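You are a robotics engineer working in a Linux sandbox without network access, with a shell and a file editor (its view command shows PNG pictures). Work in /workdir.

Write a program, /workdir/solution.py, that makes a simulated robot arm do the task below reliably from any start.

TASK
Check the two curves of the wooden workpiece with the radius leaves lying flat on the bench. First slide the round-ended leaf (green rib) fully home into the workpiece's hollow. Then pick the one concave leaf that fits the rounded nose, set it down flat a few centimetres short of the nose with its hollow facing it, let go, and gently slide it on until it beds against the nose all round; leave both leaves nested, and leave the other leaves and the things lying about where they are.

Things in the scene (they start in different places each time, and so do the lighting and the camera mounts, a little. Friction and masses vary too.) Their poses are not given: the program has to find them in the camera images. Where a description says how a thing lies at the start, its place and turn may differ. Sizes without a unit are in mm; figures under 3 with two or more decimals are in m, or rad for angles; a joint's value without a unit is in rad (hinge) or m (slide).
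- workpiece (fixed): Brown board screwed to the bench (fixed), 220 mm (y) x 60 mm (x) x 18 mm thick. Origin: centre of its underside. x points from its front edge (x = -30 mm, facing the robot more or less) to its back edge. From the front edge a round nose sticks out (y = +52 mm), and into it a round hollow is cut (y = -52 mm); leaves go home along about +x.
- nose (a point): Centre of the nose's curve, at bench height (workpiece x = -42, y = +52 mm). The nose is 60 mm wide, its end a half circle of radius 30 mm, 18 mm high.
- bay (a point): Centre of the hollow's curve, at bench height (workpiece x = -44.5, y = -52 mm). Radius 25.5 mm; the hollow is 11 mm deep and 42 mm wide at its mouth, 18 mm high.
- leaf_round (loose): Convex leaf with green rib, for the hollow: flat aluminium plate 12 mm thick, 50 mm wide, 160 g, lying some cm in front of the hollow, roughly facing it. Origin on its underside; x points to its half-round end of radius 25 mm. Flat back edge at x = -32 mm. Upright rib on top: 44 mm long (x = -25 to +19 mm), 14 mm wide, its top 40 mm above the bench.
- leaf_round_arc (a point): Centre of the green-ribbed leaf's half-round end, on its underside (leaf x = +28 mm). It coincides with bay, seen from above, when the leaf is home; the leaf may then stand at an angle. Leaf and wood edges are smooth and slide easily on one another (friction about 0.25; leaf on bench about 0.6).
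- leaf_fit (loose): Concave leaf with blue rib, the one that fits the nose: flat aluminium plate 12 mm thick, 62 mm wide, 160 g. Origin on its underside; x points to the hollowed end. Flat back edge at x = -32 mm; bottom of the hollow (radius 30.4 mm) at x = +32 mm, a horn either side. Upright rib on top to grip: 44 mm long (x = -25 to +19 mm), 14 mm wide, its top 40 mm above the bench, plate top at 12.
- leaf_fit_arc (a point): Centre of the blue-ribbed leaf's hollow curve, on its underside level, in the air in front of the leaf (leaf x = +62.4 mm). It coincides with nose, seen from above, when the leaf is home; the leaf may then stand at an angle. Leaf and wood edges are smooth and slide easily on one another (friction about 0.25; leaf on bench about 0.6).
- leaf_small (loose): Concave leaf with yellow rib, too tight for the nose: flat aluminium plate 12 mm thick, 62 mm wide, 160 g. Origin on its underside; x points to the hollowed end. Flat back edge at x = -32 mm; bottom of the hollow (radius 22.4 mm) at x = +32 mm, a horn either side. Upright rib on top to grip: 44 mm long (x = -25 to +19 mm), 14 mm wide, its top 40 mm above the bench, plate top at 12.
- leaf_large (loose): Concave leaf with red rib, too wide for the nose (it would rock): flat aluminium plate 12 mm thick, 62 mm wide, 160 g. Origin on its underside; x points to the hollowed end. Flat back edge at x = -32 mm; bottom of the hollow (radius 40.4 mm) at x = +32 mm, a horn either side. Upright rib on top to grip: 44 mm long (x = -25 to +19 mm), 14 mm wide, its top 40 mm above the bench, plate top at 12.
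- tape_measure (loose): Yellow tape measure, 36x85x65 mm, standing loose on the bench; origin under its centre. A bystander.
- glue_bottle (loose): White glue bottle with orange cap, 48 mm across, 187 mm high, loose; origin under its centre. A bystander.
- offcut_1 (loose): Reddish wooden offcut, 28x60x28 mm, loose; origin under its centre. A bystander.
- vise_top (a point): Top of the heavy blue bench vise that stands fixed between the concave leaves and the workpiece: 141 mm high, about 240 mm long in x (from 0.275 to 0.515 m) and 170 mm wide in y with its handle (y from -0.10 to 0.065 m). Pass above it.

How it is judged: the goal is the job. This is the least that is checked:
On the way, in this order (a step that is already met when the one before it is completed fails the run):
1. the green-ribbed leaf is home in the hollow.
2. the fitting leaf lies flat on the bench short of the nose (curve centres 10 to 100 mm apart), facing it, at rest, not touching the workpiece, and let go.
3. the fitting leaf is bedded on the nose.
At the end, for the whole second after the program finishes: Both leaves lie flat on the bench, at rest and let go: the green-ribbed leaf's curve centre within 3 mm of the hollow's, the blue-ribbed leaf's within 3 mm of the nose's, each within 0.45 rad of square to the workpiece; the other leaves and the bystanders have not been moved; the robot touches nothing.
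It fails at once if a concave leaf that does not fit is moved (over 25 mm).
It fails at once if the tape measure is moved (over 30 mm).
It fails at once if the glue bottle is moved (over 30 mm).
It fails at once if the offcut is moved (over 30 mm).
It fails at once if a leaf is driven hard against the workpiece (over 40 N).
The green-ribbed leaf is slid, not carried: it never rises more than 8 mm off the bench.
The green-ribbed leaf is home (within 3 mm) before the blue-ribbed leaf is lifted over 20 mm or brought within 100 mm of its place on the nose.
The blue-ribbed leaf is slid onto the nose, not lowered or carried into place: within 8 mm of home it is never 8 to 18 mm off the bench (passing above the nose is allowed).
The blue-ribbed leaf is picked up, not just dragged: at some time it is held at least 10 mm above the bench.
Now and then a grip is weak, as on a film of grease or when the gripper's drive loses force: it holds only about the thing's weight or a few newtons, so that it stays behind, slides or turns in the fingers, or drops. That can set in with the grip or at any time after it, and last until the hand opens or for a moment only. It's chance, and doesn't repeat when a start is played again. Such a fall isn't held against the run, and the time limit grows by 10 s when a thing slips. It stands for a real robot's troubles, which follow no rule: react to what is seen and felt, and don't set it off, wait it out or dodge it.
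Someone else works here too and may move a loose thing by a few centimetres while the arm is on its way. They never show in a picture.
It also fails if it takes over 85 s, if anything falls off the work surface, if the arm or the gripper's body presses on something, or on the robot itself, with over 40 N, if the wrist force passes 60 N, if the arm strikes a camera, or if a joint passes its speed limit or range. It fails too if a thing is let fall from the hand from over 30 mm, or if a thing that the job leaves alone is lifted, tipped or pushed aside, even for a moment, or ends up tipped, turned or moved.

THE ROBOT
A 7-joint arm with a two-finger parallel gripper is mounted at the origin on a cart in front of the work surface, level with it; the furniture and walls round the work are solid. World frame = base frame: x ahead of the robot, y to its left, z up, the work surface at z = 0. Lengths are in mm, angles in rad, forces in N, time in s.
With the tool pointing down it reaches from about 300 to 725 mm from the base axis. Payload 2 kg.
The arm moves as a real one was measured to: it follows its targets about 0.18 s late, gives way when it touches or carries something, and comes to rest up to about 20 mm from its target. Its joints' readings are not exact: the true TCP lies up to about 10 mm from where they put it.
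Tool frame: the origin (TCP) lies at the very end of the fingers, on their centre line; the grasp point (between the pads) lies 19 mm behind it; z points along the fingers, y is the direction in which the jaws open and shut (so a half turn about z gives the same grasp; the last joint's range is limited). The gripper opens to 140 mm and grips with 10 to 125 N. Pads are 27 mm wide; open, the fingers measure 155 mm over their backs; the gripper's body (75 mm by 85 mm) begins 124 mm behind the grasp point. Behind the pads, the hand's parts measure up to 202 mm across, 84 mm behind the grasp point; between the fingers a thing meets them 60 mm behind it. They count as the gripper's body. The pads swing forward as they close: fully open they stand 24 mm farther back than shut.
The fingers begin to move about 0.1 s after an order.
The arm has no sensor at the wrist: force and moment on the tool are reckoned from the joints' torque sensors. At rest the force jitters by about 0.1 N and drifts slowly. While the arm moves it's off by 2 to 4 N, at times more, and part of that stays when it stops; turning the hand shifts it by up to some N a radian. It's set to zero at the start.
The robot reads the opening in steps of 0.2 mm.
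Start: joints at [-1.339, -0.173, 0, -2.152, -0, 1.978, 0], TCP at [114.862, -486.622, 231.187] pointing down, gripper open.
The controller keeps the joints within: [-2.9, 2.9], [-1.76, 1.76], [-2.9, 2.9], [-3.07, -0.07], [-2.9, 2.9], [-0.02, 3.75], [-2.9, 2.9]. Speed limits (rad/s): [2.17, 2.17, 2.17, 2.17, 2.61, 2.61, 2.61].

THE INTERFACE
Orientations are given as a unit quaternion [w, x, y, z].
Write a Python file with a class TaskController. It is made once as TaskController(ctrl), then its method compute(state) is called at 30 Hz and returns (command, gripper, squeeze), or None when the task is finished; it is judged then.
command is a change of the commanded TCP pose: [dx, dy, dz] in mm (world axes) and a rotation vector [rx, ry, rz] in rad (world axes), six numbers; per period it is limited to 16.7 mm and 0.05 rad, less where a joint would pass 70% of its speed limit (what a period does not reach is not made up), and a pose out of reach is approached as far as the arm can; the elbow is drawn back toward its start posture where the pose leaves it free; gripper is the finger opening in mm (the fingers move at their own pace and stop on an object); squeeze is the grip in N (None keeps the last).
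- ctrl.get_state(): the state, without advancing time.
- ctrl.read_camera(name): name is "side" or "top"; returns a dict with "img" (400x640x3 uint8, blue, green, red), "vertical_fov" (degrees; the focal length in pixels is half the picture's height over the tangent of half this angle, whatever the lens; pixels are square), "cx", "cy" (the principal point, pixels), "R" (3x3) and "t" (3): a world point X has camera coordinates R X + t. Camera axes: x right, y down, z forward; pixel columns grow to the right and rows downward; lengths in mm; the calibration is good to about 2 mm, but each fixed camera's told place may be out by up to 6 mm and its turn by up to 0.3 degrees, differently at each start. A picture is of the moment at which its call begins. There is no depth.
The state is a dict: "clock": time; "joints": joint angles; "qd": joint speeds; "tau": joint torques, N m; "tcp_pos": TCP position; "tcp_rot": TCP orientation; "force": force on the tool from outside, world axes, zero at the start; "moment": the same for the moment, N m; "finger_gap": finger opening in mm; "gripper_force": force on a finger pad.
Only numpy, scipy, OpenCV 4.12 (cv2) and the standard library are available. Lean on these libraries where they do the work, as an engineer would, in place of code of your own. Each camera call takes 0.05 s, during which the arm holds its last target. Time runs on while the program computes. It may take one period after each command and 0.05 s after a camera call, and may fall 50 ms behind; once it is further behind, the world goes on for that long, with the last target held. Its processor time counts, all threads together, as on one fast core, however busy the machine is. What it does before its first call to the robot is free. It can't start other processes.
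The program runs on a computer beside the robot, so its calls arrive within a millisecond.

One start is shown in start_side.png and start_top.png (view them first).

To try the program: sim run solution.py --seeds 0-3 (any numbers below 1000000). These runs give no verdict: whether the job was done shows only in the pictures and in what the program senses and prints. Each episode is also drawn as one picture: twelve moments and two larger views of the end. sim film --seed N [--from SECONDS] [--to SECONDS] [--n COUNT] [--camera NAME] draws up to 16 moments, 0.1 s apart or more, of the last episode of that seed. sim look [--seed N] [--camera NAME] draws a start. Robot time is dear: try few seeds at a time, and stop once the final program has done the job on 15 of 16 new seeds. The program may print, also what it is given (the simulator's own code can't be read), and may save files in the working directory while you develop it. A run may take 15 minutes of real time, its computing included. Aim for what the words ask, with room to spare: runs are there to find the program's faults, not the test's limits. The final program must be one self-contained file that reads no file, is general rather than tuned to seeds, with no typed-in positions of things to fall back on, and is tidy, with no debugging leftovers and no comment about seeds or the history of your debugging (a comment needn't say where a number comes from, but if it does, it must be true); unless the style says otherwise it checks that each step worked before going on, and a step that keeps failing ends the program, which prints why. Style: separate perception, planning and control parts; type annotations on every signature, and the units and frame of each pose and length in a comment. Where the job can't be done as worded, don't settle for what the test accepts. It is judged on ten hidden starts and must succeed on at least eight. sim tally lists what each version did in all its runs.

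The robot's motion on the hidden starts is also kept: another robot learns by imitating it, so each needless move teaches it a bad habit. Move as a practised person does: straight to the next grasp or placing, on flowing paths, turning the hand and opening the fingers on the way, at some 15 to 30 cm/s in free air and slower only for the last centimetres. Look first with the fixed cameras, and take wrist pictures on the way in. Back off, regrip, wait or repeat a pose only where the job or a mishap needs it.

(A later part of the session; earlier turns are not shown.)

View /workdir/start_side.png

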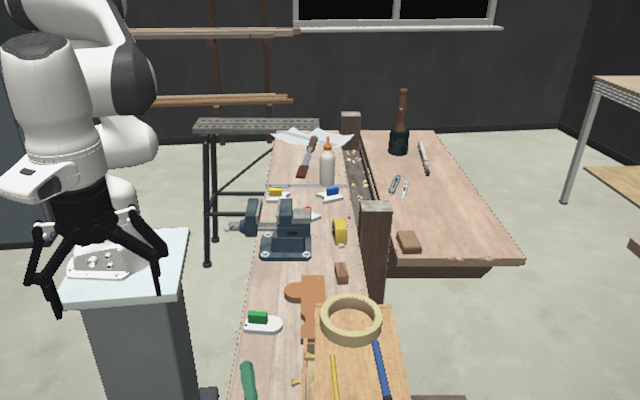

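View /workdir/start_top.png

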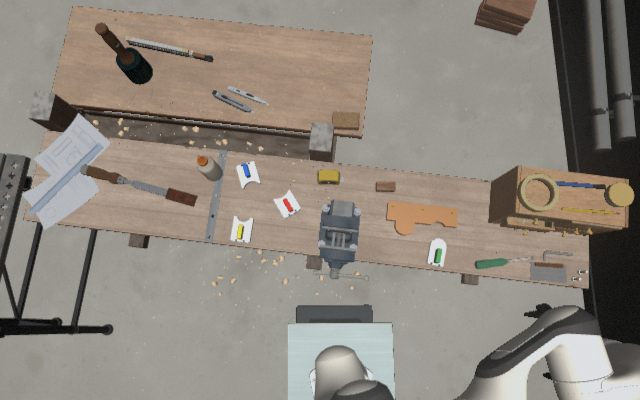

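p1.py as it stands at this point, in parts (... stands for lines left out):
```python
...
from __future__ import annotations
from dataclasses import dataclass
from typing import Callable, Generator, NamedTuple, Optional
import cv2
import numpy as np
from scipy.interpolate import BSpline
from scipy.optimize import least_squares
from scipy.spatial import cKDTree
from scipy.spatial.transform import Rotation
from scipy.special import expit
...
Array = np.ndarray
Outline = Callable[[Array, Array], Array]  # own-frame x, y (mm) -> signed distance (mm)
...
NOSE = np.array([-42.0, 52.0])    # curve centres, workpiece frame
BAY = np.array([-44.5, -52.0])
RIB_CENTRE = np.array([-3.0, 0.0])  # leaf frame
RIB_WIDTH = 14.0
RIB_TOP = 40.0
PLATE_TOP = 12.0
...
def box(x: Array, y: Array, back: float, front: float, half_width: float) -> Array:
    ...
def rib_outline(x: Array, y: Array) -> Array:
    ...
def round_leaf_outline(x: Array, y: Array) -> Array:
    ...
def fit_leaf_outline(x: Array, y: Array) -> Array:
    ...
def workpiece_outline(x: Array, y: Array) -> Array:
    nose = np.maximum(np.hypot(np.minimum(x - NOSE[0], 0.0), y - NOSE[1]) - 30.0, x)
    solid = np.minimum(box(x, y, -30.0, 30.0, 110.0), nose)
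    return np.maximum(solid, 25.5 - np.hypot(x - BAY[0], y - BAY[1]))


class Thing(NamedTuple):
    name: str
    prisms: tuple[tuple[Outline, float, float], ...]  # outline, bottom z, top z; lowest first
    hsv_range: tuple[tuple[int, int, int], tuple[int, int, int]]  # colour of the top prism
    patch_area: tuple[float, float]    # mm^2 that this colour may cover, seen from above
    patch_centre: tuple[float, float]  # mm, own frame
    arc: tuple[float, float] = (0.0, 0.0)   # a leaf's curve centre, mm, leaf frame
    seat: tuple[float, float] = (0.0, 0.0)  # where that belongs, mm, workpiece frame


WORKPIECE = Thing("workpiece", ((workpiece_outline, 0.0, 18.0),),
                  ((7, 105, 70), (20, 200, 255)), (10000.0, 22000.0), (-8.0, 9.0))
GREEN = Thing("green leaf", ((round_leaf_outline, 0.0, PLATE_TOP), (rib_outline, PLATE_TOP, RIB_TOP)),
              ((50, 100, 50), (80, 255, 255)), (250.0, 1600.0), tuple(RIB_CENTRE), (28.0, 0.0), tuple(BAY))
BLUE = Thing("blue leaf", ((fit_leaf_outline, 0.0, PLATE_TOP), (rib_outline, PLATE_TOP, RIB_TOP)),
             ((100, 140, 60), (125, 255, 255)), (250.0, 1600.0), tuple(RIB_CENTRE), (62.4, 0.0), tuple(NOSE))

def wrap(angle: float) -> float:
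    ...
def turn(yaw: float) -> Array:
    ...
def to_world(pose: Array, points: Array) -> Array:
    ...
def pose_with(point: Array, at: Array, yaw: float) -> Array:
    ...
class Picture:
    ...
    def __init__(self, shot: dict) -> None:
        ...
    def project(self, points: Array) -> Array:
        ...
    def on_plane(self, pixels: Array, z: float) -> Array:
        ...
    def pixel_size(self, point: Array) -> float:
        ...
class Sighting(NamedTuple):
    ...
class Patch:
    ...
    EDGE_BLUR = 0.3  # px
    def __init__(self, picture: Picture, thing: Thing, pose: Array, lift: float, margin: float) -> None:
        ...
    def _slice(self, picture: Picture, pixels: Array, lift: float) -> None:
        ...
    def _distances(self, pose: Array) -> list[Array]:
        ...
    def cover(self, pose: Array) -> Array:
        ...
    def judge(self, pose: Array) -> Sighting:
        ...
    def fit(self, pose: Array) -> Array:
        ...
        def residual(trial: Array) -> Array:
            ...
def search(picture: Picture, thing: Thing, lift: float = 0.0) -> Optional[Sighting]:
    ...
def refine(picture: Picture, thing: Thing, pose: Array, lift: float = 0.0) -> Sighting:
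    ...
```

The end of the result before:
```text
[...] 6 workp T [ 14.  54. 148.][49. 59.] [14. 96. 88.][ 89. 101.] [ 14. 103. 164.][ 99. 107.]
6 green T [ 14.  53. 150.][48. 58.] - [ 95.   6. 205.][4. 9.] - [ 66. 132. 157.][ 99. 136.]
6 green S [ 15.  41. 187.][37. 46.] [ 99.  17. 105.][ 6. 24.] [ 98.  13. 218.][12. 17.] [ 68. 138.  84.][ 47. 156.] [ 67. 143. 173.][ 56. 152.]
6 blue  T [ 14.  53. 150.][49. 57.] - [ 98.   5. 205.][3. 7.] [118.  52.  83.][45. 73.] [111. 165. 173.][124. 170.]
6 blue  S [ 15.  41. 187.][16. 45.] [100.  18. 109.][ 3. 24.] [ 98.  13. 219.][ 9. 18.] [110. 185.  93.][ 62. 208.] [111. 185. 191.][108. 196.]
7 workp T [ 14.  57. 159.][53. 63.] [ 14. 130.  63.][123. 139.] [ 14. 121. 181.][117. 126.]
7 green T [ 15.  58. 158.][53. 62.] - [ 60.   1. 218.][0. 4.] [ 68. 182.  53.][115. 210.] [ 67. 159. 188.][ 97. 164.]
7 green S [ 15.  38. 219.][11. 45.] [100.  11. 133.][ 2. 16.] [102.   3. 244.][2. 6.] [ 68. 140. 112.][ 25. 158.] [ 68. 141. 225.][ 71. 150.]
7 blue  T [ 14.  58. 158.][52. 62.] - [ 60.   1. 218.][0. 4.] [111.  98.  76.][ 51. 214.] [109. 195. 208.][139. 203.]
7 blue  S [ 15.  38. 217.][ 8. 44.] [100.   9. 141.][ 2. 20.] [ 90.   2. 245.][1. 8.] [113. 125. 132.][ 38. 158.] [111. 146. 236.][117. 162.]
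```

```bash
cd /workdir; sed -i 's/((7, 105, 70), (20, 200, 255))/((7, 88, 50), (20, 200, 255))/' p1.py; cp p1.py e1.py; cat >> e1.py <<'E'

import pickle,hashlib
def down(yaw): return Rotation.from_euler('xz',[np.pi,yaw])
class TaskController:
    def __init__(s,c):
        s.c=c;s.st=c.get_state();s.log=[];s.im=[];s.gap=60;s.tag=''
        s.cmd=np.array(s.st['tcp_pos']);s.cr=Rotation.from_quat(s.st['tcp_rot'],scalar_first=True)
        m=s.cr.as_matrix();s.ref=np.append(s.cmd,np.arctan2(m[1,0],m[0,0]));s.bias=np.zeros(3);s.g=s.run();s.hist=[(0,s.ref.copy())];s.ki=0;s.t=0
    def snap(s):
        s.im.append((s.tag,s.c.get_state(),s.c.read_camera('top'),s.c.get_state(),s.c.read_camera('side')))
    def move(s,pts,T,snap=0):
        P=np.array([s.ref]+pts,float);k=min(2,len(P)-1);n=len(P)
        sp=BSpline(np.r_[[0]*k,np.linspace(0,1,n-k+1),[1]*k],P,k);t0=s.st['clock'];last=t0
        while True:
            u=min(1,(s.st['clock']-t0)/T);s.ref=sp(u*u*(3-2*u));yield
            if snap and s.st['clock']-last>snap: s.snap();last=s.st['clock']
            if u>=1:break
    def wait(s,T):
        t0=s.st['clock']
        while s.st['clock']-t0<T: yield
    def slide(s,d,L):
        f0=s.st['force'].copy();r=s.ref.copy();x=0
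        while x<L+20 and np.linalg.norm((s.st['force']-f0)[:2])<14:
            x+=(40 if x<L-12 else 12)/30;s.ref=r+np.r_[d*x,0,0];yield
        yield from s.wait(.5);s.snap()
    def run(s):
        s.snap();T=Picture(s.im[0][2]);W,G,B=[search(T,t).pose for t in(WORKPIECE,GREEN,BLUE)];print(W,G,B)
        yield
        g=to_world(G,RIB_CENTRE);s.tag='toG'
        yield from s.move([[*g,170,G[2]],[*g,70,G[2]]],2.4,.5)
        yield from s.wait(.6);s.ki=2.5;s.tag='int';yield from s.wait(.8);s.snap();s.tag='down'
        yield from s.move([[*g,22,G[2]]],.9);yield from s.wait(.3);s.snap()
        s.ki=0;s.gap=0;s.tag='close';yield from s.wait(1.2);s.snap()
        d=to_world(W,BAY)-to_world(G,GREEN.arc);L=np.linalg.norm(d);s.tag='slide'
        yield from s.slide(d/L,L)
        s.tag='back';yield from s.move([s.ref-np.r_[d/L*5,0,0]],.3);yield from s.wait(.3)
        s.tag='open';s.gap=55;yield from s.wait(.6);s.tag='toB';s.ki=2.5
        b=to_world(B,RIB_CENTRE);y=.5+np.clip(wrap(B[2]-.5),-2.7,2.7)
        yield from s.move([[*s.ref[:2],215,s.ref[3]],[*b,215,y],[*b,22,y]],5,.4);yield from s.wait(.3);s.snap()
        s.ki=0;s.gap=0;s.tag='close';yield from s.wait(1.);s.snap();s.ki=2.5;s.tag='carry'
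        d=turn(W[2])[:,0];p=to_world(W,NOSE)-d*(65.4+32)
        yield from s.move([[*b,225,y],[*p,225,W[2]],[*p,35,W[2]]],4.5,.5);s.tag='set'
        yield from s.wait(.3);s.ki=0;f0=s.st['force'][2]
        while s.st['force'][2]-f0<6 and s.ref[2]>5: s.ref=s.ref-[0,0,.6,0];yield
        yield from s.wait(.3);s.tag='open';s.gap=35;yield from s.wait(.8);s.snap();s.tag='close';s.gap=0;yield from s.wait(.8);s.tag='slide'
        yield from s.slide(d,32)
        s.tag='back';yield from s.move([s.ref-np.r_[d*5,0,0]],.3);yield from s.wait(.3)
        s.tag='open';s.gap=45;yield from s.wait(.6);s.tag='up'
        yield from s.move([s.ref+[0,0,150,0]],1.5,.4);yield from s.wait(.3);s.snap()
    def compute(s,st):
        s.st=st;dt=st['clock']-s.t;s.t=st['clock']
        try: next(s.g)
        except StopIteration:
            h=hashlib.md5(np.round(s.im[0][2]['t'],3).tobytes()).hexdigest()[:6]
            pickle.dump((s.log,s.im),open(f'data/e_{h}.pkl','wb'));print(h);return None
        s.hist.append((s.t,s.ref.copy()));H=s.hist[-15:]
        old=np.array([np.interp(s.t-.18,[h[0] for h in H],[h[1][k] for h in H]) for k in range(3)])
        s.bias+=s.ki*min(dt,.1)*(old-st['tcp_pos'])
        d=s.ref[:3]+s.bias-s.cmd;d*=min(1,16/max(1e-9,np.linalg.norm(d)));s.cmd=s.cmd+d
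        r=(down(s.ref[3])*s.cr.inv()).as_rotvec();r*=min(1,.049/max(1e-9,np.linalg.norm(r)));s.cr=Rotation.from_rotvec(r)*s.cr
        s.log.append((s.tag,st,s.ref.copy(),s.cmd.copy(),old,(Rotation.from_quat(st['tcp_rot'],scalar_first=True)*s.cr.inv()).as_rotvec()))
        return np.r_[d,r],s.gap,40
E
sim run e1.py --seeds 0; ls pics data
cat > l1.py <<'E'
import pickle,sys,numpy as np
np.set_printoptions(precision=1,suppress=True,linewidth=200,floatmode='fixed')
L,I=pickle.load(open(sys.argv[1],'rb'))
for tag,st,ref,cmd,old,re in L[::4]:
    print('%.2f'%st['clock'],tag,st['tcp_pos'],'c-p',cmd-st['tcp_pos'],'e',old-st['tcp_pos'],'F',st['force'],'r',(re*1000).astype(int),'%.1f %.0f'%(st['finger_gap'],st['gripper_force']))
E
python3 l1.py data/e_a44c31.pkl
```

```text
seed 0: ran (34.68 s, 0.07 s of it while the program computed)
  peaks (forces smoothed over 0.04 s; joint_speed as a share of its limit): {'wrist_N': 12.21, 'joint_speed': 0.41}
  printed:
    [ 5.09930727e+02 -2.66578195e+02 -4.46995418e-01] [ 3.90197534e+02 -2.59553619e+02 -3.56473364e-01] [556.34770269 305.19905148  -0.58789428]
    a44c31
seed 0 drawn, picture: /workdir/pics/film_9_0.png
1 run
data:
e_a44c31.pkl
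s0.pkl
s1.pkl
s2.pkl
s3.pkl
s4.pkl
s5.pkl
s6.pkl
s7.pkl

pics:
film_9_0.png
o.png
s.png
z.png
0.00  [ 114.5 -485.0  229.5] c-p [0.0 0.0 0.0] e [0.0 0.0 0.0] F [0.0 0.0 0.0] r [3 0 0] 140.0 0
0.23 toG [ 114.5 -485.0  229.5] c-p [ 2.8  2.3 -0.6] e [ 0.0 -0.0  0.0] F [-0.0 -0.1 -0.3] r [ 3  0 -9] 134.1 0
0.37 toG [ 114.6 -484.6  229.1] c-p [14.2 11.5 -2.8] e [0.7 0.3 0.2] F [-0.6 -0.6  0.1] r [  4   1 -50] 101.0 0
0.50 toG [ 119.4 -481.1  226.6] c-p [28.4 23.7 -4.7] e [4.5 3.9 0.8] F [-1.5 -1.5 -0.4] r [   9    3 -107] 67.7 0
0.63 toG [ 133.8 -471.6  221.3] c-p [38.4 34.6 -5.6] e [6.6 8.1 2.3] F [-1.4 -1.3 -0.7] r [  15    9 -149] 59.9 0
0.87 toG [ 170.6 -444.3  212.2] c-p [44.4 42.7 -9.0] e [12.7 16.4  0.4] F [-0.7  0.6  0.1] r [  14   20 -206] 59.9 0
1.00 toG [ 191.4 -427.3  207.4] c-p [ 61.1  56.9 -16.8] e [20.8 23.4 -3.2] F [-4.5 -1.0 -0.1] r [  13   18 -229] 59.9 0
1.13 toG [ 231.7 -396.2  196.1] c-p [ 49.4  49.6 -17.1] e [10.4 17.2 -1.8] F [-3.5  0.6 -1.3] r [  13   14 -202] 59.9 0
1.37 toG [ 284.3 -347.8  176.3] c-p [ 37.9  35.2 -18.3] e [ 7.5 10.0 -2.2] F [-4.7  1.3 -0.2] r [   5   23 -191] 59.9 0
1.50 toG [ 300.4 -333.3  168.2] c-p [ 44.1  39.2 -25.3] e [16.4 16.2 -7.0] F [-7.7 -1.1  0.0] r [   1   17 -171] 59.9 0
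1.63 toG [ 327.2 -308.9  154.9] c-p [ 32.9  27.7 -25.7] e [10.8  9.4 -7.2] F [-5.6 -0.4 -0.4] r [  -5   11 -130] 59.9 0
1.87 toG [ 358.9 -276.9  130.6] c-p [ 18.8  10.4 -24.3] e [ 6.2 -0.1 -6.8] F [-5.8  0.5 -2.2] r [ -5  10 -86] 59.9 0
2.00 toG [ 366.5 -272.2  120.8] c-p [ 16.6  10.1 -26.2] e [  8.4   3.3 -10.1] F [-7.2 -0.9 -1.3] r [ -3   7 -70] 59.9 0
2.13 toG [ 376.3 -264.6  106.0] c-p [  9.6   4.8 -21.4] e [ 5.2  1.2 -7.5] F [-7.9 -0.5 -3.0] r [  0   1 -50] 59.9 0
2.37 toG [ 385.1 -255.0   84.6] c-p [  2.2  -3.5 -11.8] e [ 1.4 -4.2 -3.4] F [-9.0 -1.2 -3.1] r [ 12   1 -30] 59.9 0
2.50 toG [ 386.4 -254.8   78.9] c-p [ 1.0 -3.7 -8.8] e [ 0.8 -3.8 -4.4] F [-8.9 -1.5 -2.2] r [ 12   1 -25] 59.9 0
2.63 toG [ 386.9 -254.5   73.4] c-p [ 0.5 -4.0 -3.4] e [ 0.5 -4.0 -2.8] F [-8.1 -1.6 -1.9] r [ 12   1 -21] 59.9 0
2.77 toG [ 386.7 -254.1   70.7] c-p [ 0.7 -4.4 -0.7] e [ 0.7 -4.4 -0.7] F [-8.2 -1.7 -2.1] r [ 13   2 -20] 59.9 0
2.90 toG [ 386.7 -254.1   70.4] c-p [ 0.7 -4.4 -0.4] e [ 0.7 -4.4 -0.4] F [-8.3 -1.9 -1.8] r [ 13   2 -19] 59.9 0
3.03 toG [ 386.9 -254.2   70.5] c-p [ 0.5 -4.3 -0.5] e [ 0.5 -4.3 -0.5] F [-8.2 -1.8 -1.8] r [ 13   1 -18] 59.9 0
3.17 int [ 386.9 -254.2   70.6] c-p [ 0.5 -4.7 -0.6] e [ 0.5 -4.3 -0.6] F [-8.0 -1.8 -1.9] r [ 13   1 -18] 59.9 0
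3.30 int [ 386.9 -254.3   70.7] c-p [ 0.7 -6.0 -0.9] e [ 0.5 -4.2 -0.7] F [-8.0 -1.7 -1.8] r [ 13   1 -17] 59.9 0
3.43 int [ 386.6 -254.9   70.7] c-p [ 1.2 -6.7 -1.2] e [ 0.8 -3.6 -0.7] F [-8.3 -1.8 -1.9] r [ 13   1 -17] 59.9 0
3.57 int [ 386.1 -256.1   70.8] c-p [ 2.0 -6.5 -1.6] e [ 1.2 -2.4 -0.8] F [-8.7 -1.4 -1.7] r [ 12   1 -18] 59.9 0
3.70 int [ 385.8 -257.0   70.6] c-p [ 2.9 -6.1 -1.6] e [ 1.6 -1.5 -0.6] F [-8.6 -1.4 -2.0] r [ 11   0 -19] 59.9 0
3.83 int [ 385.7 -257.5   70.1] c-p [ 3.6 -6.0 -1.1] e [ 1.7 -1.0 -0.1] F [-8.6 -1.6 -1.9] r [ 11   0 -19] 59.9 0
3.97 int [ 385.7 -257.7   69.5] c-p [ 4.1 -6.1 -0.5] e [ 1.7 -0.8  0.5] F [-8.8 -1.5 -1.9] r [ 11   0 -18] 59.9 0
4.20 down [ 386.0 -257.6   69.1] c-p [ 4.6 -6.6 -5.8] e [ 1.4 -0.9  0.4] F [-8.8 -1.2 -1.7] r [ 11   0 -17] 59.9 0
4.33 down [ 386.7 -258.2   68.1] c-p [  4.2  -6.2 -13.9] e [ 0.7 -0.3 -1.8] F [-9.1 -1.2 -1.8] r [ 10   0 -16] 59.9 0
4.47 down [ 388.2 -259.2   63.0] c-p [  2.7  -5.1 -20.5] e [-0.8  0.7 -4.5] F [-8.8 -1.7 -1.5] r [  9  -2 -15] 59.9 0
4.60 down [ 389.7 -260.3   53.5] c-p [  0.6  -3.6 -23.0] e [-2.3  1.7 -5.1] F [-8.8 -2.0 -0.6] r [  9  -3 -12] 59.9 0
4.73 down [ 390.1 -260.6   40.9] c-p [ -0.7  -2.6 -19.7] e [-2.7  2.1 -3.0] F [-9.2 -1.9 -0.5] r [ 11  -2 -10] 59.9 0
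4.87 down [ 389.3 -260.1   28.2] c-p [ -0.7  -2.5 -11.5] e [-1.9  1.6  0.6] F [-9.3 -2.6 -1.4] r [13 -1 -8] 59.9 0
5.00 down [ 388.3 -259.2   19.1] c-p [-0.1 -3.0 -1.7] e [-0.9  0.7  4.0] F [-9.7 -2.0 -2.2] r [15  0 -7] 59.9 0
5.13 down [ 387.7 -258.6   15.9] c-p [ 0.3 -3.5  3.3] e [-0.3  0.1  6.1] F [-9.4 -2.3 -1.6] r [16  2 -7] 59.9 0
5.27 close [ 387.8 -258.6   15.9] c-p [ 0.2 -3.5  4.9] e [-0.4  0.1  6.1] F [-9.5 -2.4 -0.9] r [16  2 -6] 59.9 0
5.50 close [ 387.8 -258.5   15.9] c-p [ 0.2 -3.6  4.9] e [-0.4  0.0  6.1] F [-9.5 -2.4 -1.2] r [16  2 -6] 54.0 0
5.63 close [ 387.7 -258.7   15.9] c-p [ 0.3 -3.4  4.9] e [-0.3  0.2  6.1] F [-9.6 -2.7 -0.8] r [16  2 -6] 21.1 0
5.77 close [ 387.9 -259.3   16.6] c-p [ 0.1 -2.8  4.2] e [-0.5  0.8  5.4] F [-9.1 -2.7 -3.3] r [14  1 -6] 12.4 41
5.90 close [ 387.9 -259.2   16.6] c-p [ 0.1 -2.9  4.3] e [-0.5  0.7  5.4] F [-9.2 -2.5 -3.1] r [14  2 -6] 12.4 41
6.03 close [ 387.9 -259.2   16.5] c-p [ 0.1 -3.0  4.3] e [-0.5  0.6  5.5] F [-9.1 -2.4 -3.2] r [14  2 -5] 12.4 41
6.17 close [ 387.9 -259.2   16.5] c-p [ 0.1 -3.0  4.3] e [-0.5  0.7  5.5] F [-9.1 -2.4 -3.2] r [14  2 -5] 12.4 41
6.30 close [ 387.8 -259.2   16.5] c-p [ 0.2 -2.9  4.3] e [-0.4  0.7  5.5] F [-9.0 -2.4 -3.2] r [13  2 -5] 12.4 41
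6.43 close [ 387.8 -259.3   16.5] c-p [ 0.2 -2.9  4.3] e [-0.4  0.8  5.5] F [-9.0 -2.4 -3.2] r [13  2 -5] 12.4 41
6.67 slide [ 387.7 -259.3   16.5] c-p [ 4.4 -6.1  4.3] e [ 0.8 -0.1  5.5] F [-9.0 -2.4 -3.2] r [13  2 -5] 12.4 41
6.80 slide [ 387.6 -259.5   16.5] c-p [ 8.6 -9.4  4.3] e [ 2.5 -1.2  5.5] F [-9.2 -2.2 -3.2] r [13  3 -6] 12.4 41
6.93 slide [ 387.9 -260.1   16.8] c-p [ 12.5 -12.0   4.0] e [ 6.3 -3.9  5.2] F [-9.4 -1.8 -3.2] r [12  2 -6] 12.4 41
7.07 slide [ 390.9 -262.6   18.1] c-p [ 13.6 -12.9   2.8] e [ 7.5 -4.8  3.9] F [-10.1  -1.9  -3.5] r [10 -1 -7] 12.4 41
7.20 slide [ 395.6 -266.0   18.8] c-p [ 13.1 -12.8   2.0] e [ 6.9 -4.7  3.2] F [-9.4 -0.8 -3.0] r [ 8 -5 -8] 12.4 41
7.33 slide [ 400.6 -269.7   18.6] c-p [ 10.0 -10.7   2.2] e [ 6.0 -4.3  3.4] F [-9.0 -1.9 -3.6] r [ 6 -8 -9] 12.4 41
7.47 slide [ 404.9 -272.9   17.8] c-p [ 7.0 -8.5  3.0] e [ 4.8 -3.6  4.2] F [-8.1 -2.6 -3.8] r [  6 -10  -9] 12.4 41
7.60 slide [ 407.3 -274.7   16.9] c-p [ 5.9 -7.8  3.9] e [ 3.6 -2.8  5.1] F [-7.6 -1.7 -3.6] r [  6 -10 -10] 12.4 41
7.73 slide [ 409.0 -276.0   16.9] c-p [ 5.4 -7.5  4.0] e [ 3.1 -2.5  5.1] F [-7.5 -1.1 -3.8] r [  5 -11 -10] 12.4 41
7.87 slide [ 410.5 -277.1   17.0] c-p [ 5.2 -7.4  3.8] e [ 2.9 -2.4  5.0] F [-7.2 -1.1 -3.5] r [  4 -12 -10] 12.4 41
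8.00 slide [ 411.9 -278.1   16.9] c-p [ 5.1 -7.4  3.9] e [ 2.8 -2.4  5.1] F [-7.4 -1.2 -3.4] r [  3 -13 -10] 12.4 41
8.13 slide [ 413.4 -279.3   16.9] c-p [ 4.8 -7.2  3.9] e [ 2.5 -2.2  5.1] F [-7.1 -1.0 -3.2] r [  3 -14 -10] 12.4 41
8.27 slide [ 414.8 -280.4   16.9] c-p [ 4.6 -7.1  3.9] e [ 2.4 -2.1  5.1] F [-7.6 -1.2 -2.8] r [  2 -15 -11] 12.4 41
8.40 slide [ 415.2 -281.2   16.9] c-p [ 5.4 -7.3  3.9] e [ 3.2 -2.3  5.1] F [-8.4 -1.3 -2.3] r [  3 -13 -11] 12.4 41
8.53 slide [ 415.5 -282.1   16.8] c-p [ 6.4 -7.4  4.0] e [ 4.1 -2.4  5.2] F [-8.4 -1.1 -2.0] r [  4 -12 -12] 12.4 41
8.67 slide [ 415.9 -283.0   16.8] c-p [ 7.3 -7.5  4.0] e [ 5.0 -2.5  5.2] F [-9.0 -1.4 -2.0] r [  5 -11 -13] 12.4 41
8.80 slide [ 416.3 -284.1   16.8] c-p [ 8.1 -7.4  4.0] e [ 5.8 -2.4  5.2] F [-9.0 -1.4 -1.9] r [  5  -9 -14] 12.4 41
8.93 slide [ 416.8 -285.3   16.7] c-p [ 8.8 -7.2  4.1] e [ 6.6 -2.2  5.3] F [-9.6 -1.4 -1.7] r [  5  -8 -15] 12.4 41
9.07 slide [ 417.4 -286.6   16.7] c-p [ 9.5 -6.9  4.1] e [ 7.2 -2.0  5.3] F [-10.3  -2.2  -1.6] r [  5  -7 -15] 12.4 41
9.20 slide [ 417.7 -287.3   16.6] c-p [10.4 -7.2  4.2] e [ 8.1 -2.2  5.4] F [-10.7  -1.6  -1.0] r [  6  -6 -16] 12.4 42
9.33 slide [ 417.8 -287.5   16.6] c-p [11.6 -8.1  4.2] e [ 9.3 -3.1  5.4] F [-11.1  -1.2  -0.6] r [  8  -3 -16] 12.4 42
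9.47 slide [ 417.8 -287.6   16.5] c-p [12.8 -9.0  4.3] e [10.6 -4.0  5.5] F [-11.5  -1.1  -0.6] r [  9  -1 -16] 12.4 42
9.60 slide [ 417.8 -287.7   16.5] c-p [14.0 -9.8  4.3] e [11.8 -4.9  5.5] F [-11.9  -0.9  -0.2] r [ 11   1 -16] 12.4 42
9.73 slide [ 417.9 -287.7   16.5] c-p [ 15.2 -10.8   4.3] e [13.0 -5.8  5.5] F [-12.5  -0.7   0.1] r [ 12   3 -16] 12.4 42
9.87 slide [ 417.9 -287.8   16.6] c-p [ 16.4 -11.7   4.2] e [14.2 -6.8  5.4] F [-13.0  -0.4   0.6] r [ 14   5 -16] 12.4 42
10.00 slide [ 417.9 -287.9   16.8] c-p [ 16.7 -11.9   4.1] e [15.4 -7.7  5.2] F [-13.5  -0.5   1.2] r [ 15   8 -16] 12.4 42
10.13 slide [ 417.9 -287.9   16.8] c-p [ 16.7 -11.9   4.0] e [16.2 -8.3  5.2] F [-13.6  -0.0   1.5] r [ 17  10 -16] 12.4 42
10.27 slide [ 417.9 -287.9   16.9] c-p [ 16.8 -11.9   4.0] e [16.2 -8.2  5.1] F [-13.6  -0.0   1.4] r [ 17  10 -16] 12.4 42
10.40 slide [ 417.9 -287.9   16.8] c-p [ 16.8 -11.9   4.0] e [16.2 -8.3  5.2] F [-13.6  -0.0   1.5] r [ 17  10 -16] 12.4 42
10.63 back [ 417.9 -287.9   16.9] c-p [13.9 -9.5  3.9] e [15.9 -8.0  5.1] F [-13.6  -0.1   1.5] r [ 17  10 -16] 12.4 42
10.77 back [ 417.9 -287.9   16.9] c-p [12.9 -8.7  3.9] e [14.2 -6.6  5.1] F [-13.5  -0.2   1.5] r [ 17  10 -16] 12.4 42
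10.90 back [ 417.9 -287.9   16.8] c-p [12.9 -8.7  4.0] e [12.4 -5.2  5.2] F [-13.4  -0.2   1.5] r [ 17  10 -16] 12.4 42
11.03 back [ 417.9 -287.9   16.8] c-p [12.9 -8.7  4.0] e [12.3 -5.1  5.2] F [-13.4  -0.3   1.3] r [ 16  10 -16] 12.4 42
11.17 open [ 417.9 -287.9   16.8] c-p [12.9 -8.7  4.0] e [12.3 -5.1  5.2] F [-13.4  -0.3   1.3] r [ 16  10 -16] 12.4 42
11.30 open [ 421.5 -289.3   18.6] c-p [ 9.2 -7.3  2.2] e [ 8.7 -3.7  3.4] F [-9.5 -2.6 -0.5] r [ 12   5 -14] 42.9 0
11.43 open [ 424.6 -290.0   20.4] c-p [ 6.2 -6.7  0.4] e [ 5.6 -3.1  1.6] F [-9.3 -2.3 -1.2] r [ 10   1 -11] 54.9 0
11.57 open [ 425.1 -290.0   20.7] c-p [ 5.6 -6.7  0.1] e [ 5.1 -3.0  1.3] F [-9.6 -2.2 -1.3] r [  9   0 -11] 54.9 0
11.70 toB [ 425.1 -290.0   20.6] c-p [ 6.1 -6.9  0.3] e [ 5.1 -3.0  1.4] F [-9.6 -2.3 -1.3] r [  9   0 -11] 54.9 0
11.83 toB [ 425.1 -290.0   20.6] c-p [ 7.8 -7.9  2.4] e [ 5.1 -3.0  1.4] F [-9.5 -2.2 -1.4] r [  9   0 -11] 54.9 0
11.97 toB [ 426.2 -290.7   21.2] c-p [ 8.3 -8.0  6.9] e [ 4.0 -2.3  1.5] F [-9.1 -2.0 -1.7] r [  8   0 -11] 54.9 0
12.10 toB [ 429.2 -292.7   23.5] c-p [ 6.1 -6.1 12.9] e [ 1.1 -0.3  2.9] F [-9.1 -2.3 -1.7] r [  5  -5 -11] 54.9 0
12.33 toB [ 435.4 -296.3   28.7] c-p [-1.6  0.9 30.2] e [-5.0  4.0 11.0] F [-9.5 -1.3 -2.1] r [  0 -13  -9] 54.9 0
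12.47 toB [ 435.8 -295.7   36.6] c-p [-3.3  4.3 40.0] e [-5.3  4.4 13.7] F [-8.9 -1.6 -2.5] r [ 3 -8 -6] 54.9 0
12.70 toB [ 436.3 -293.0   65.1] c-p [-4.6 12.4 42.5] e [-4.8  6.3  8.5] F [-8.1 -1.5 -0.9] r [ 1 -9  1] 54.9 0
12.83 toB [ 434.5 -288.3   81.5] c-p [-2.3 17.5 44.7] e [-2.1  6.2  7.0] F [-7.4 -1.9 -1.5] r [ 3 -6 10] 54.9 0
13.07 toB [ 434.9 -274.2  118.5] c-p [ 1.3 25.8 35.5] e [ 0.3  5.5 -2.3] F [-7.1 -1.8  0.9] r [ 0 -8 22] 54.9 0
13.20 toB [ 435.3 -265.3  132.2] c-p [ 4.5 35.1 36.7] e [ 2.3  8.0 -0.1] F [-8.8 -3.7 -0.8] r [ 0 -7 24] 54.9 0
13.43 toB [ 442.6 -232.6  161.2] c-p [ 3.5 31.9 25.9] e [ 0.6  2.8 -2.7] F [-10.5  -0.6   0.1] r [-3 -3 31] 54.9 0
13.57 toB [ 445.8 -218.4  172.3] c-p [ 8.0 55.2 30.9] e [ 1.9  9.8 -0.2] F [-11.0  -3.9  -1.4] r [-7 -4 37] 54.9 0
13.70 toB [ 450.9 -191.6  184.5] c-p [ 9.8 61.7 28.6] e [ 1.7  7.3 -0.1] F [-9.0 -4.1 -1.4] r [-5  0 34] 54.9 0
13.93 toB [ 464.0 -135.5  205.0] c-p [ 7.7 60.9 17.4] e [-0.3  4.7 -3.7] F [-9.6 -0.3 -0.0] r [-13  -4  50] 54.9 0
14.07 toB [ 468.3 -109.8  210.3] c-p [14.4 90.3 16.0] e [ 2.8 15.0 -2.1] F [-10.3  -4.0  -0.7] r [-9 -5 44] 54.9 0
14.30 toB [485.1 -21.9 219.2] c-p [ 9.1 58.5  6.8] e [ 1.1  0.7 -4.6] F [-8.3  1.9 -0.4] r [-13 -10  54] 54.9 0
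14.43 toB [488.5   9.8 221.6] c-p [19.4 89.1 -0.4] e [ 7.4 15.9 -6.9] F [-8.6 -4.7 -1.0] r [-18 -15  54] 54.9 0
14.67 toB [501.1 100.4 219.5] c-p [21.9 58.9 -9.5] e [ 10.3   0.5 -10.2] F [-6.6  2.5 -1.1] r [ -8 -16  39] 54.9 0
14.80 toB [504.7 141.0 213.4] c-p [ 34.8  69.3 -21.8] e [ 14.2  -3.5 -10.7] F [-8.2 -2.0 -0.7] r [-1 -6 43] 54.9 0
14.93 toB [516.3 176.5 204.2] c-p [ 32.9  59.7 -27.2] e [ 9.5 -5.7 -9.8] F [-7.0 -1.4 -0.5] r [-9 -8 33] 54.9 0
15.17 toB [533.5 232.8 175.4] c-p [ 25.0  34.0 -23.3] e [  2.0 -14.8  -0.7] F [-9.6 -0.5 -0.8] r [-2  4 35] 54.9 0
15.30 toB [541.9 247.8 161.7] c-p [ 20.1  32.2 -24.8] e [-1.9 -8.0 -0.4] F [-7.2 -3.1  0.3] r [-1  5 28] 54.9 0
15.53 toB [549.3 277.6 133.0] c-p [ 15.1  19.0 -22.9] e [-3.4 -9.0  2.2] F [-8.3 -1.3 -2.2] r [ 2 11 25] 54.9 0
15.67 toB [551.7 285.9 121.0] c-p [ 13.5  16.6 -26.9] e [-3.3 -5.5 -1.6] F [-5.8 -1.6 -0.9] r [ 3 12 22] 54.9 0
15.90 toB [553.5 300.1  90.4] c-p [ 12.1   8.9 -22.9] e [-2.2 -5.3  1.2] F [-7.9  0.5 -1.6] r [ 4 13 18] 54.9 0
16.03 toB [553.7 303.6  77.7] c-p [ 12.1   6.6 -23.9] e [-1.3 -3.9 -1.2] F [-7.2  0.3  0.1] r [ 4 16 17] 54.9 0
16.17 toB [555.9 306.4  63.0] c-p [  9.5   4.4 -21.6] e [-2.8 -3.2 -0.7] F [-7.5  0.3 -0.9] r [ 5 14 15] 54.9 0
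16.40 toB [556.4 309.1  39.1] c-p [  7.7   1.2 -12.4] e [-2.7 -3.0  2.5] F [-9.0 -0.7 -0.6] r [ 5 18 14] 54.9 0
16.53 toB [557.7 309.2  31.4] c-p [ 5.4  0.2 -9.6] e [-3.9 -2.6  1.0] F [-7.3 -0.4 -0.5] r [ 5 17 13] 54.9 0
16.77 toB [559.2 308.2  20.3] c-p [1.4 0.3 0.2] e [-5.3 -1.4  2.9] F [-7.9  0.2 -1.7] r [ 0 14 13] 54.9 0
16.90 toB [559.3 307.8  18.5] c-p [-0.5  0.4  3.2] e [-5.5 -0.9  3.6] F [-7.1 -0.1 -1.2] r [-1 13 13] 54.9 0
17.03 toB [559.5 307.1  17.4] c-p [-2.6  0.9  5.6] e [-5.6 -0.3  4.6] F [-7.4 -0.5 -0.9] r [-5 11 14] 54.9 0
17.27 close [559.4 307.0  16.2] c-p [-2.5  1.1  6.8] e [-5.5 -0.1  5.8] F [-7.5 -0.5 -1.2] r [-11   8  17] 54.9 0
17.40 close [559.7 307.4  16.2] c-p [-2.8  0.6  6.8] e [-5.9 -0.5  5.8] F [-6.9 -0.3 -0.3] r [-10   6  15] 24.4 0
17.53 close [560.2 307.7  17.7] c-p [-3.3  0.3  5.3] e [-6.3 -0.8  4.3] F [-7.6 -2.0 -3.4] r [-9  4 11] 12.4 40
17.67 close [559.5 307.3  17.0] c-p [-2.6  0.8  6.1] e [-5.6 -0.4  5.0] F [-8.7 -2.4  0.1] r [-11   5   8] 12.4 41
17.80 close [559.4 307.3  17.0] c-p [-2.5  0.8  6.0] e [-5.6 -0.4  5.0] F [-8.3 -1.4 -1.9] r [-12   5   5] 12.4 40
17.93 close [559.3 307.3  17.0] c-p [-2.4  0.8  6.0] e [-5.5 -0.4  5.0] F [-8.2 -1.4 -2.0] r [-12   5   1] 12.4 40
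18.07 carry [559.2 307.3  17.1] c-p [-2.8  0.7  6.4] e [-5.4 -0.4  4.9] F [-8.0 -1.3 -1.7] r [-13   5  -1] 12.4 40
18.30 carry [559.1 307.4  17.2] c-p [-5.3  0.4 15.0] e [-5.3 -0.5  5.6] F [-7.5 -1.5 -3.1] r [-14   4  -4] 12.4 40
18.43 carry [558.3 307.2  17.9] c-p [-6.2  0.2 25.4] e [-4.5 -0.3  8.2] F [-7.8 -2.0 -4.4] r [-14   4  -6] 12.4 40
18.57 carry [558.5 308.1  22.9] c-p [-8.1 -1.9 35.6] e [-4.7 -1.5 10.7] F [-7.3 -1.6 -4.2] r [-11   0  -9] 12.4 40
18.80 carry [558.9 308.8  44.4] c-p [-12.3  -7.6  45.7] e [-5.6 -3.6 10.2] F [-7.8 -0.4 -3.6] r [ -8  -9 -14] 12.4 40
18.93 carry [556.5 306.2  60.1] c-p [-12.8 -10.3  51.1] e [-3.8 -3.0  9.7] F [-5.9 -1.4 -4.8] r [ -9  -7 -15] 12.4 40
19.07 carry [554.4 301.1  84.1] c-p [-13.6 -12.0  47.4] e [-2.8 -1.4  2.8] F [-6.1 -2.1 -3.8] r [-11  -6 -17] 12.4 40
19.30 carry [550.6 290.3 124.6] c-p [-16.3 -18.3  37.4] e [-2.4 -1.4 -5.6] F [-7.4 -0.3 -2.5] r [-12 -11 -20] 12.4 40
19.43 carry [547.2 283.8 137.7] c-p [-18.1 -26.9  41.2] e [-2.1 -4.6 -0.1] F [-7.3  0.6 -5.0] r [-14 -10 -20] 12.4 40
19.57 carry [542.7 270.1 155.5] c-p [-19.6 -31.9  39.9] e [-1.6 -3.5  0.1] F [-5.4  1.0 -3.0] r [-18  -6 -21] 12.4 40
19.80 carry [534.2 237.7 189.0] c-p [-21.1 -29.4  23.6] e [-2.7 -1.5 -5.0] F [-6.8 -1.2 -1.3] r [-20  -8 -25] 12.4 40
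19.93 carry [529.4 222.9 199.8] c-p [-30.1 -55.2  26.7] e [-5.1 -9.7 -2.6] F [-6.7  2.1 -2.5] r [-20 -10 -29] 12.4 40
20.07 carry [520.4 193.6 209.5] c-p [-32.8 -60.9  24.1] e [-4.4 -6.5 -0.8] F [-6.4  2.2 -2.6] r [-25  -3 -26] 12.4 40
20.20 carry [510.5 153.6 221.1] c-p [-35.7 -57.3  16.1] e [-4.1  2.7 -3.9] F [-6.7 -0.2 -2.6] r [-26   0 -30] 12.4 40
20.43 carry [490.3  98.7 232.8] c-p [-36.4 -62.8   1.3] e [-4.1 -6.1 -8.5] F [-5.7 -1.9 -2.4] r [-17  -1 -45] 12.4 40
20.57 carry [476.6  71.6 230.9] c-p [-38.1 -85.2  -4.0] e [ -3.0 -19.1  -6.3] F [-5.9  2.7 -2.6] r [-11   7 -36] 12.4 40
20.70 carry [458.5  17.7 225.4] c-p [-29.9 -67.0  -7.0] e [ 3.2 -2.8 -3.9] F [-6.4 -0.7 -3.1] r [ -9  19 -35] 12.4 40
20.93 carry [430.4 -53.6 214.6] c-p [-10.6 -35.4 -16.7] e [13.8 12.8 -5.5] F [-9.8 -3.6 -4.0] r [  5  27 -47] 12.4 40
21.07 carry [424.9 -70.2 205.8] c-p [ -7.6 -37.9 -23.7] e [10.9  2.8 -7.1] F [-8.3 -0.5 -0.9] r [  4  21 -36] 12.4 40
21.20 carry [419.1 -92.3 189.9] c-p [ -4.0 -32.3 -24.8] e [ 9.6  2.5 -4.0] F [-8.7 -1.0 -1.0] r [  5  14 -31] 12.4 40
21.43 carry [ 410.8 -121.6  162.6] c-p [  1.8 -23.7 -28.4] e [ 8.4  1.7 -3.4] F [-7.9 -0.7 -2.9] r [ 11  10 -30] 12.4 40
21.57 carry [ 411.0 -129.5  150.5] c-p [  1.1 -24.8 -36.1] e [ 4.3 -2.8 -8.2] F [-7.3  0.8 -2.3] r [  9   6 -26] 12.4 40
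21.70 carry [ 410.7 -142.5  129.3] c-p [  0.2 -18.3 -34.2] e [ 1.6  0.6 -4.3] F [-7.7 -0.9 -3.1] r [  4   2 -21] 12.4 40
21.93 carry [ 405.7 -160.6   91.0] c-p [  4.5  -3.4 -23.1] e [3.2 8.1 3.8] F [-7.9 -1.6 -2.1] r [ -8  13 -16] 12.4 40
22.07 carry [ 405.0 -163.2   78.6] c-p [  5.8   0.2 -23.6] e [2.9 7.4 0.5] F [-8.1 -1.0 -0.6] r [-10  17 -14] 12.4 40
22.20 carry [ 406.5 -163.1   64.0] c-p [  4.5   1.4 -20.1] e [0.7 5.2 0.6] F [-8.1 -1.0 -3.0] r [ -9  11 -12] 12.4 40
22.33 carry [ 405.8 -162.5   49.5] c-p [  5.4   1.9 -13.0] e [1.1 3.6 3.1] F [-7.8 -0.8 -2.9] r [ -8  13 -12] 12.4 40
22.57 carry [ 405.3 -161.1   34.4] c-p [ 6.6  1.5 -1.4] e [1.4 1.7 4.6] F [-7.6 -0.9 -2.5] r [ -9  19 -11] 12.4 40
22.70 set [ 406.3 -160.4   31.4] c-p [5.8 1.2 2.9] e [0.4 1.0 3.9] F [-7.5 -1.1 -3.2] r [ -9  18 -11] 12.4 40
22.83 set [ 406.5 -159.8   30.8] c-p [5.7 0.8 5.0] e [0.2 0.4 4.2] F [-7.3 -0.8 -2.6] r [ -9  18 -11] 12.4 40
22.97 set [ 406.6 -159.7   30.8] c-p [5.6 0.8 4.4] e [0.1 0.3 4.2] F [-7.5 -1.1 -2.8] r [-10  18 -11] 12.4 40
23.10 set [ 406.7 -159.7   30.9] c-p [5.6 0.8 1.9] e [0.1 0.3 3.7] F [-7.6 -1.1 -2.7] r [-10  18 -11] 12.4 40
23.23 set [ 406.8 -159.6   31.0] c-p [ 5.4  0.6 -0.6] e [-0.1  0.1  1.3] F [-7.7 -1.0 -2.7] r [ -9  18 -11] 12.4 40
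23.37 set [ 407.3 -159.5   30.7] c-p [ 5.0  0.5 -2.6] e [-0.6  0.1 -0.8] F [-7.8 -0.9 -2.6] r [ -9  17 -11] 12.4 40
23.50 set [ 407.5 -159.5   29.0] c-p [ 4.7  0.5 -3.4] e [-0.8  0.1 -1.6] F [-7.8 -0.7 -2.6] r [ -9  16 -11] 12.4 40
23.63 set [ 407.4 -159.4   26.4] c-p [ 4.8  0.5 -3.1] e [-0.7  0.0 -1.3] F [-7.7 -1.6 -2.8] r [ -9  16 -11] 12.4 40
23.77 set [ 407.4 -159.4   23.6] c-p [ 4.9  0.4 -2.8] e [-0.7 -0.0 -1.0] F [-8.0 -1.8 -2.7] r [ -9  16 -11] 12.4 40
23.90 set [ 407.4 -159.4   21.1] c-p [ 4.8  0.4 -2.7] e [-0.7 -0.0 -0.9] F [-7.9 -1.8 -3.0] r [ -9  16 -11] 12.4 40
24.03 set [ 407.5 -159.4   18.7] c-p [ 4.8  0.5 -2.7] e [-0.8 -0.0 -0.8] F [-7.6 -1.7 -3.5] r [ -9  17 -11] 12.4 40
24.17 set [ 407.5 -159.4   16.3] c-p [ 4.7  0.4 -2.7] e [-0.8 -0.1 -0.9] F [-7.4 -1.8 -3.4] r [ -9  17 -11] 12.4 40
24.30 set [ 408.6 -159.6   15.7] c-p [ 3.7  0.6 -4.5] e [-1.9  0.2 -2.7] F [-7.9 -1.9 -0.1] r [ -9  14 -11] 12.4 41
24.43 set [ 409.5 -159.9   15.7] c-p [ 2.7  0.9 -6.8] e [-2.8  0.5 -5.0] F [-8.0 -2.2  1.9] r [-10  11 -11] 12.4 41
24.57 set [ 409.9 -160.0   15.6] c-p [ 2.3  1.0 -8.6] e [-3.2  0.6 -7.4] F [-8.6 -1.6  3.1] r [-10   9 -11] 12.4 41
24.70 set [ 410.2 -160.1   15.6] c-p [ 2.1  1.1 -8.6] e [-3.5  0.6 -9.8] F [-9.1 -1.5  4.3] r [-10   8 -11] 12.4 41
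24.83 set [ 410.2 -160.1   15.6] c-p [ 2.1  1.1 -8.6] e [ -3.5   0.6 -10.0] F [-9.3 -1.4  4.3] r [-10   8 -11] 12.4 41
24.97 open [ 410.2 -160.1   15.6] c-p [ 2.0  1.1 -8.6] e [ -3.5   0.7 -10.0] F [-9.1 -1.4  4.3] r [-10   8 -11] 12.4 41
25.10 open [ 410.9 -160.9   14.3] c-p [ 1.3  1.9 -7.3] e [-4.2  1.4 -8.7] F [-10.2  -1.5   8.1] r [-11   5 -12] 34.8 5
25.23 open [ 411.0 -161.0   14.3] c-p [ 1.3  2.0 -7.3] e [-4.3  1.6 -8.7] F [-9.2 -1.8  4.6] r [-10   5 -11] 35.0 3
25.37 open [ 411.0 -161.0   14.3] c-p [ 1.3  2.0 -7.3] e [-4.3  1.5 -8.7] F [-9.2 -1.8  4.4] r [-10   5 -11] 35.0 3
25.50 open [ 410.9 -161.0   14.3] c-p [ 1.3  2.0 -7.3] e [-4.2  1.6 -8.7] F [-9.3 -1.7  4.5] r [-10   5 -11] 35.0 3
25.63 open [ 410.9 -161.0   14.3] c-p [ 1.3  2.0 -7.3] e [-4.2  1.6 -8.7] F [-9.2 -1.8  4.5] r [-10   5 -11] 35.0 3
25.87 close [ 410.9 -161.0   14.3] c-p [ 1.3  2.1 -7.3] e [-4.2  1.6 -8.7] F [-9.3 -1.8  4.6] r [-10   5 -11] 35.0 3
26.00 close [ 413.9 -159.9   14.9] c-p [-1.6  0.9 -7.9] e [-7.2  0.5 -9.3] F [-11.4   4.1  27.2] r [-10  -1 -11] 12.9 31
26.13 close [ 414.3 -159.7   15.1] c-p [-2.1  0.7 -8.1] e [-7.6  0.2 -9.5] F [-8.1 -1.2  7.3] r [-11  -2 -10] 12.4 43
26.27 close [ 414.3 -159.7   15.1] c-p [-2.1  0.7 -8.0] e [-7.6  0.2 -9.5] F [-8.0 -1.2  7.2] r [-11  -2 -10] 12.4 43
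26.40 close [ 414.3 -159.7   15.1] c-p [-2.1  0.7 -8.1] e [-7.6  0.2 -9.5] F [-8.1 -1.2  7.2] r [-11  -2 -10] 12.4 43
26.53 slide [ 414.3 -159.7   15.1] c-p [ 0.3 -0.4 -8.1] e [-7.6  0.2 -9.5] F [-8.0 -1.2  7.2] r [-11  -2 -10] 12.4 43
26.67 slide [ 414.4 -159.7   15.0] c-p [ 5.1 -2.7 -8.0] e [-6.9 -0.1 -9.4] F [-8.2 -0.9  7.2] r [-11  -2 -10] 13.1 26
26.80 slide [ 414.5 -159.7   15.0] c-p [ 9.8 -5.0 -8.0] e [-2.2 -2.4 -9.4] F [-8.9 -0.9  5.1] r [-11  -2 -10] 13.5 17
26.93 slide [ 415.7 -160.8   15.0] c-p [13.3 -6.3 -8.0] e [ 1.3 -3.6 -9.4] F [-9.4 -0.7  4.5] r [-11  -3 -11] 13.5 17
27.07 slide [ 419.6 -163.4   15.1] c-p [12.6 -5.1 -8.0] e [ 2.3 -3.3 -9.5] F [-8.8 -0.7  4.1] r [-13  -5 -11] 13.5 17
27.20 slide [ 424.7 -166.3   15.3] c-p [ 8.9 -2.9 -8.3] e [ 1.4 -2.4 -9.7] F [-5.5 -2.1 -0.5] r [-14  -7 -11] 12.4 42
27.33 slide [ 427.8 -167.9   15.2] c-p [ 7.2 -2.0 -8.1] e [-0.2 -1.6 -9.6] F [-6.2 -1.4  1.2] r [-15  -8 -11] 12.4 42
27.47 slide [ 429.7 -168.7   15.2] c-p [ 6.9 -1.9 -8.2] e [-0.6 -1.4 -9.6] F [-7.5 -0.9  1.6] r [-15  -8 -11] 12.4 42
27.60 slide [ 431.0 -169.4   15.2] c-p [ 6.9 -1.9 -8.2] e [-0.6 -1.4 -9.6] F [-8.8  0.0  2.3] r [-15  -9 -11] 12.4 42
27.73 slide [ 432.4 -170.1   15.2] c-p [ 7.0 -1.9 -8.2] e [-0.5 -1.5 -9.6] F [-10.4   0.3   5.4] r [-16  -9 -12] 12.4 43
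27.87 slide [ 433.9 -170.8   15.2] c-p [ 7.0 -1.9 -8.2] e [-0.5 -1.5 -9.6] F [-9.2 -0.4  5.5] r [-16 -10 -12] 12.4 43
28.00 slide [ 435.5 -171.6   15.2] c-p [ 6.8 -1.8 -8.2] e [-0.7 -1.3 -9.6] F [-10.3  -0.1   5.8] r [-16 -11 -12] 12.4 43
28.13 slide [ 437.1 -172.3   15.3] c-p [ 6.7 -1.8 -8.2] e [-0.8 -1.3 -9.7] F [-10.2   0.1   6.0] r [-17 -11 -12] 12.4 43
28.27 slide [ 438.5 -173.0   15.3] c-p [ 6.7 -1.8 -8.3] e [-0.8 -1.3 -9.7] F [-10.3  -0.1   5.5] r [-17 -11 -12] 12.4 43
28.40 slide [ 440.0 -173.7   15.3] c-p [ 6.7 -1.7 -8.3] e [-0.8 -1.3 -9.7] F [-9.7 -0.0  5.9] r [-17 -12 -12] 12.4 43
28.53 slide [ 441.0 -174.3   15.3] c-p [ 7.1 -1.9 -8.3] e [-0.4 -1.4 -9.7] F [-10.2   0.2   6.4] r [-17 -10 -12] 12.4 43
28.67 slide [ 441.2 -174.6   15.3] c-p [ 8.3 -2.2 -8.3] e [ 0.8 -1.7 -9.7] F [-10.5   0.5   6.1] r [-16  -9 -13] 12.4 43
28.80 slide [ 441.7 -175.5   15.3] c-p [ 9.3 -2.1 -8.3] e [ 1.8 -1.6 -9.7] F [-10.8   0.7   6.3] r [-16  -8 -14] 12.4 43
28.93 slide [ 442.3 -176.5   15.3] c-p [10.1 -1.7 -8.3] e [ 2.6 -1.3 -9.7] F [-11.4   0.3   6.5] r [-16  -8 -15] 12.4 43
29.07 slide [ 442.8 -177.5   15.3] c-p [11.0 -1.4 -8.3] e [ 3.5 -0.9 -9.7] F [-12.1   0.8   7.2] r [-15  -6 -17] 12.4 44
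29.20 slide [ 442.8 -177.6   15.4] c-p [12.4 -2.0 -8.3] e [ 5.0 -1.5 -9.8] F [-12.8   0.7   7.1] r [-14  -4 -17] 12.4 44
29.33 slide [ 442.9 -177.6   15.4] c-p [13.9 -2.6 -8.4] e [ 6.4 -2.2 -9.8] F [-13.4   0.9   7.6] r [-14  -2 -17] 12.4 44
29.47 slide [ 442.9 -177.7   15.5] c-p [15.3 -3.3 -8.5] e [ 7.8 -2.8 -9.9] F [-13.9   1.2   7.7] r [-13   0 -17] 12.4 45
29.60 slide [ 442.9 -177.7   15.6] c-p [16.3 -3.8 -8.6] e [  9.2  -3.5 -10.0] F [-14.8   1.4   7.9] r [-12   2 -17] 12.4 45
29.73 slide [ 443.0 -177.8   15.7] c-p [16.3 -3.7 -8.7] e [ 10.6  -4.1 -10.1] F [-14.8   1.7   8.2] r [-11   5 -17] 12.4 45
29.87 slide [ 443.0 -177.8   15.7] c-p [16.3 -3.7 -8.7] e [ 10.7  -4.2 -10.1] F [-15.0   1.8   8.4] r [-10   6 -17] 12.4 45
30.00 slide [ 443.0 -177.8   15.7] c-p [16.3 -3.7 -8.7] e [ 10.7  -4.2 -10.1] F [-15.0   1.8   8.2] r [-10   6 -17] 12.4 45
30.23 back [ 443.0 -177.8   15.7] c-p [14.4 -2.8 -8.7] e [ 10.7  -4.2 -10.1] F [-15.0   1.8   8.3] r [-10   6 -17] 12.4 45
30.37 back [ 443.0 -177.8   15.7] c-p [11.9 -1.6 -8.7] e [  9.5  -3.6 -10.1] F [-14.8   1.6   8.3] r [-10   6 -17] 12.4 45
30.50 back [ 442.9 -177.8   15.7] c-p [11.8 -1.6 -8.7] e [  7.1  -2.4 -10.1] F [-14.7   1.5   8.2] r [-10   6 -17] 12.4 45
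30.63 back [ 442.9 -177.8   15.7] c-p [11.8 -1.6 -8.7] e [  6.3  -2.0 -10.1] F [-14.8   1.5   8.3] r [-10   6 -17] 12.4 45
30.77 open [ 442.9 -177.8   15.7] c-p [11.8 -1.6 -8.7] e [  6.3  -2.0 -10.1] F [-14.8   1.5   8.3] r [-10   6 -18] 12.4 45
30.90 open [ 443.1 -177.8   15.5] c-p [11.6 -1.5 -8.5] e [ 6.1 -2.0 -9.9] F [-8.5 -0.6 -0.3] r [-10   6 -17] 18.3 0
31.03 open [ 445.7 -178.7   13.7] c-p [ 9.0 -0.6 -6.7] e [ 3.5 -1.1 -8.1] F [-12.8  -2.3  10.4] r [-11   3 -15] 44.8 7
31.17 open [ 446.9 -179.1   13.8] c-p [ 7.8 -0.3 -6.7] e [ 2.3 -0.7 -8.2] F [-9.3 -1.7  4.2] r [-11   2 -13] 45.0 3
31.30 open [ 447.0 -179.1   13.8] c-p [ 7.7 -0.2 -6.8] e [ 2.2 -0.7 -8.2] F [-9.3 -1.2  3.9] r [-11   2 -13] 45.0 2
31.43 up [ 447.0 -179.1   13.8] c-p [ 7.7 -0.2 -5.9] e [ 2.2 -0.7 -8.2] F [-9.3 -1.3  3.8] r [-11   2 -13] 45.0 2
31.57 up [ 447.0 -179.1   13.8] c-p [ 7.7 -0.2  0.5] e [ 2.2 -0.7 -8.0] F [-9.4 -1.3  3.6] r [-11   2 -13] 45.0 2
31.70 up [ 447.4 -179.1   14.0] c-p [ 7.4 -0.2 12.0] e [ 1.8 -0.7 -4.0] F [-7.5 -1.2 -1.2] r [-11   2 -13] 45.0 0
31.93 up [ 452.7 -180.0   19.1] c-p [ 2.1  0.7 34.3] e [-3.5  0.2 11.3] F [-6.8 -1.4 -1.4] r [-13  -2 -11] 45.0 0
32.07 up [ 454.4 -180.7   26.1] c-p [ 0.3  1.3 48.4] e [-5.2  0.9 21.3] F [-7.3 -1.1 -2.9] r [-12   0 -11] 45.0 0
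32.20 up [ 455.4 -181.1   45.7] c-p [-0.6  1.8 48.8] e [-6.2  1.3 20.5] F [-7.9 -1.5 -1.7] r [-10   4 -12] 45.0 0
32.43 up [ 457.5 -181.8   83.8] c-p [-2.8  2.5 42.9] e [-8.3  2.0 16.9] F [-8.0 -0.8 -2.1] r [-13  -5 -13] 45.0 0
32.57 up [ 455.6 -181.0  102.5] c-p [-0.9  1.7 38.9] e [-6.4  1.2 16.8] F [-7.8 -2.2 -1.7] r [-11   0 -13] 45.0 0
32.80 up [ 456.9 -181.5  134.9] c-p [-2.1  2.1 21.3] e [-7.7  1.7  9.9] F [-8.9 -2.1  1.6] r [-12  -5 -14] 45.0 0
32.93 up [ 456.3 -181.2  142.7] c-p [-1.5  1.9 14.3] e [-7.1  1.4 10.2] F [-10.4  -2.0   0.6] r [-12  -5 -14] 45.0 0
33.07 up [ 456.5 -181.3  148.1] c-p [-1.7  1.9  8.9] e [-7.3  1.5  7.5] F [-9.8 -1.4  1.4] r [-12  -5 -14] 45.0 0
```

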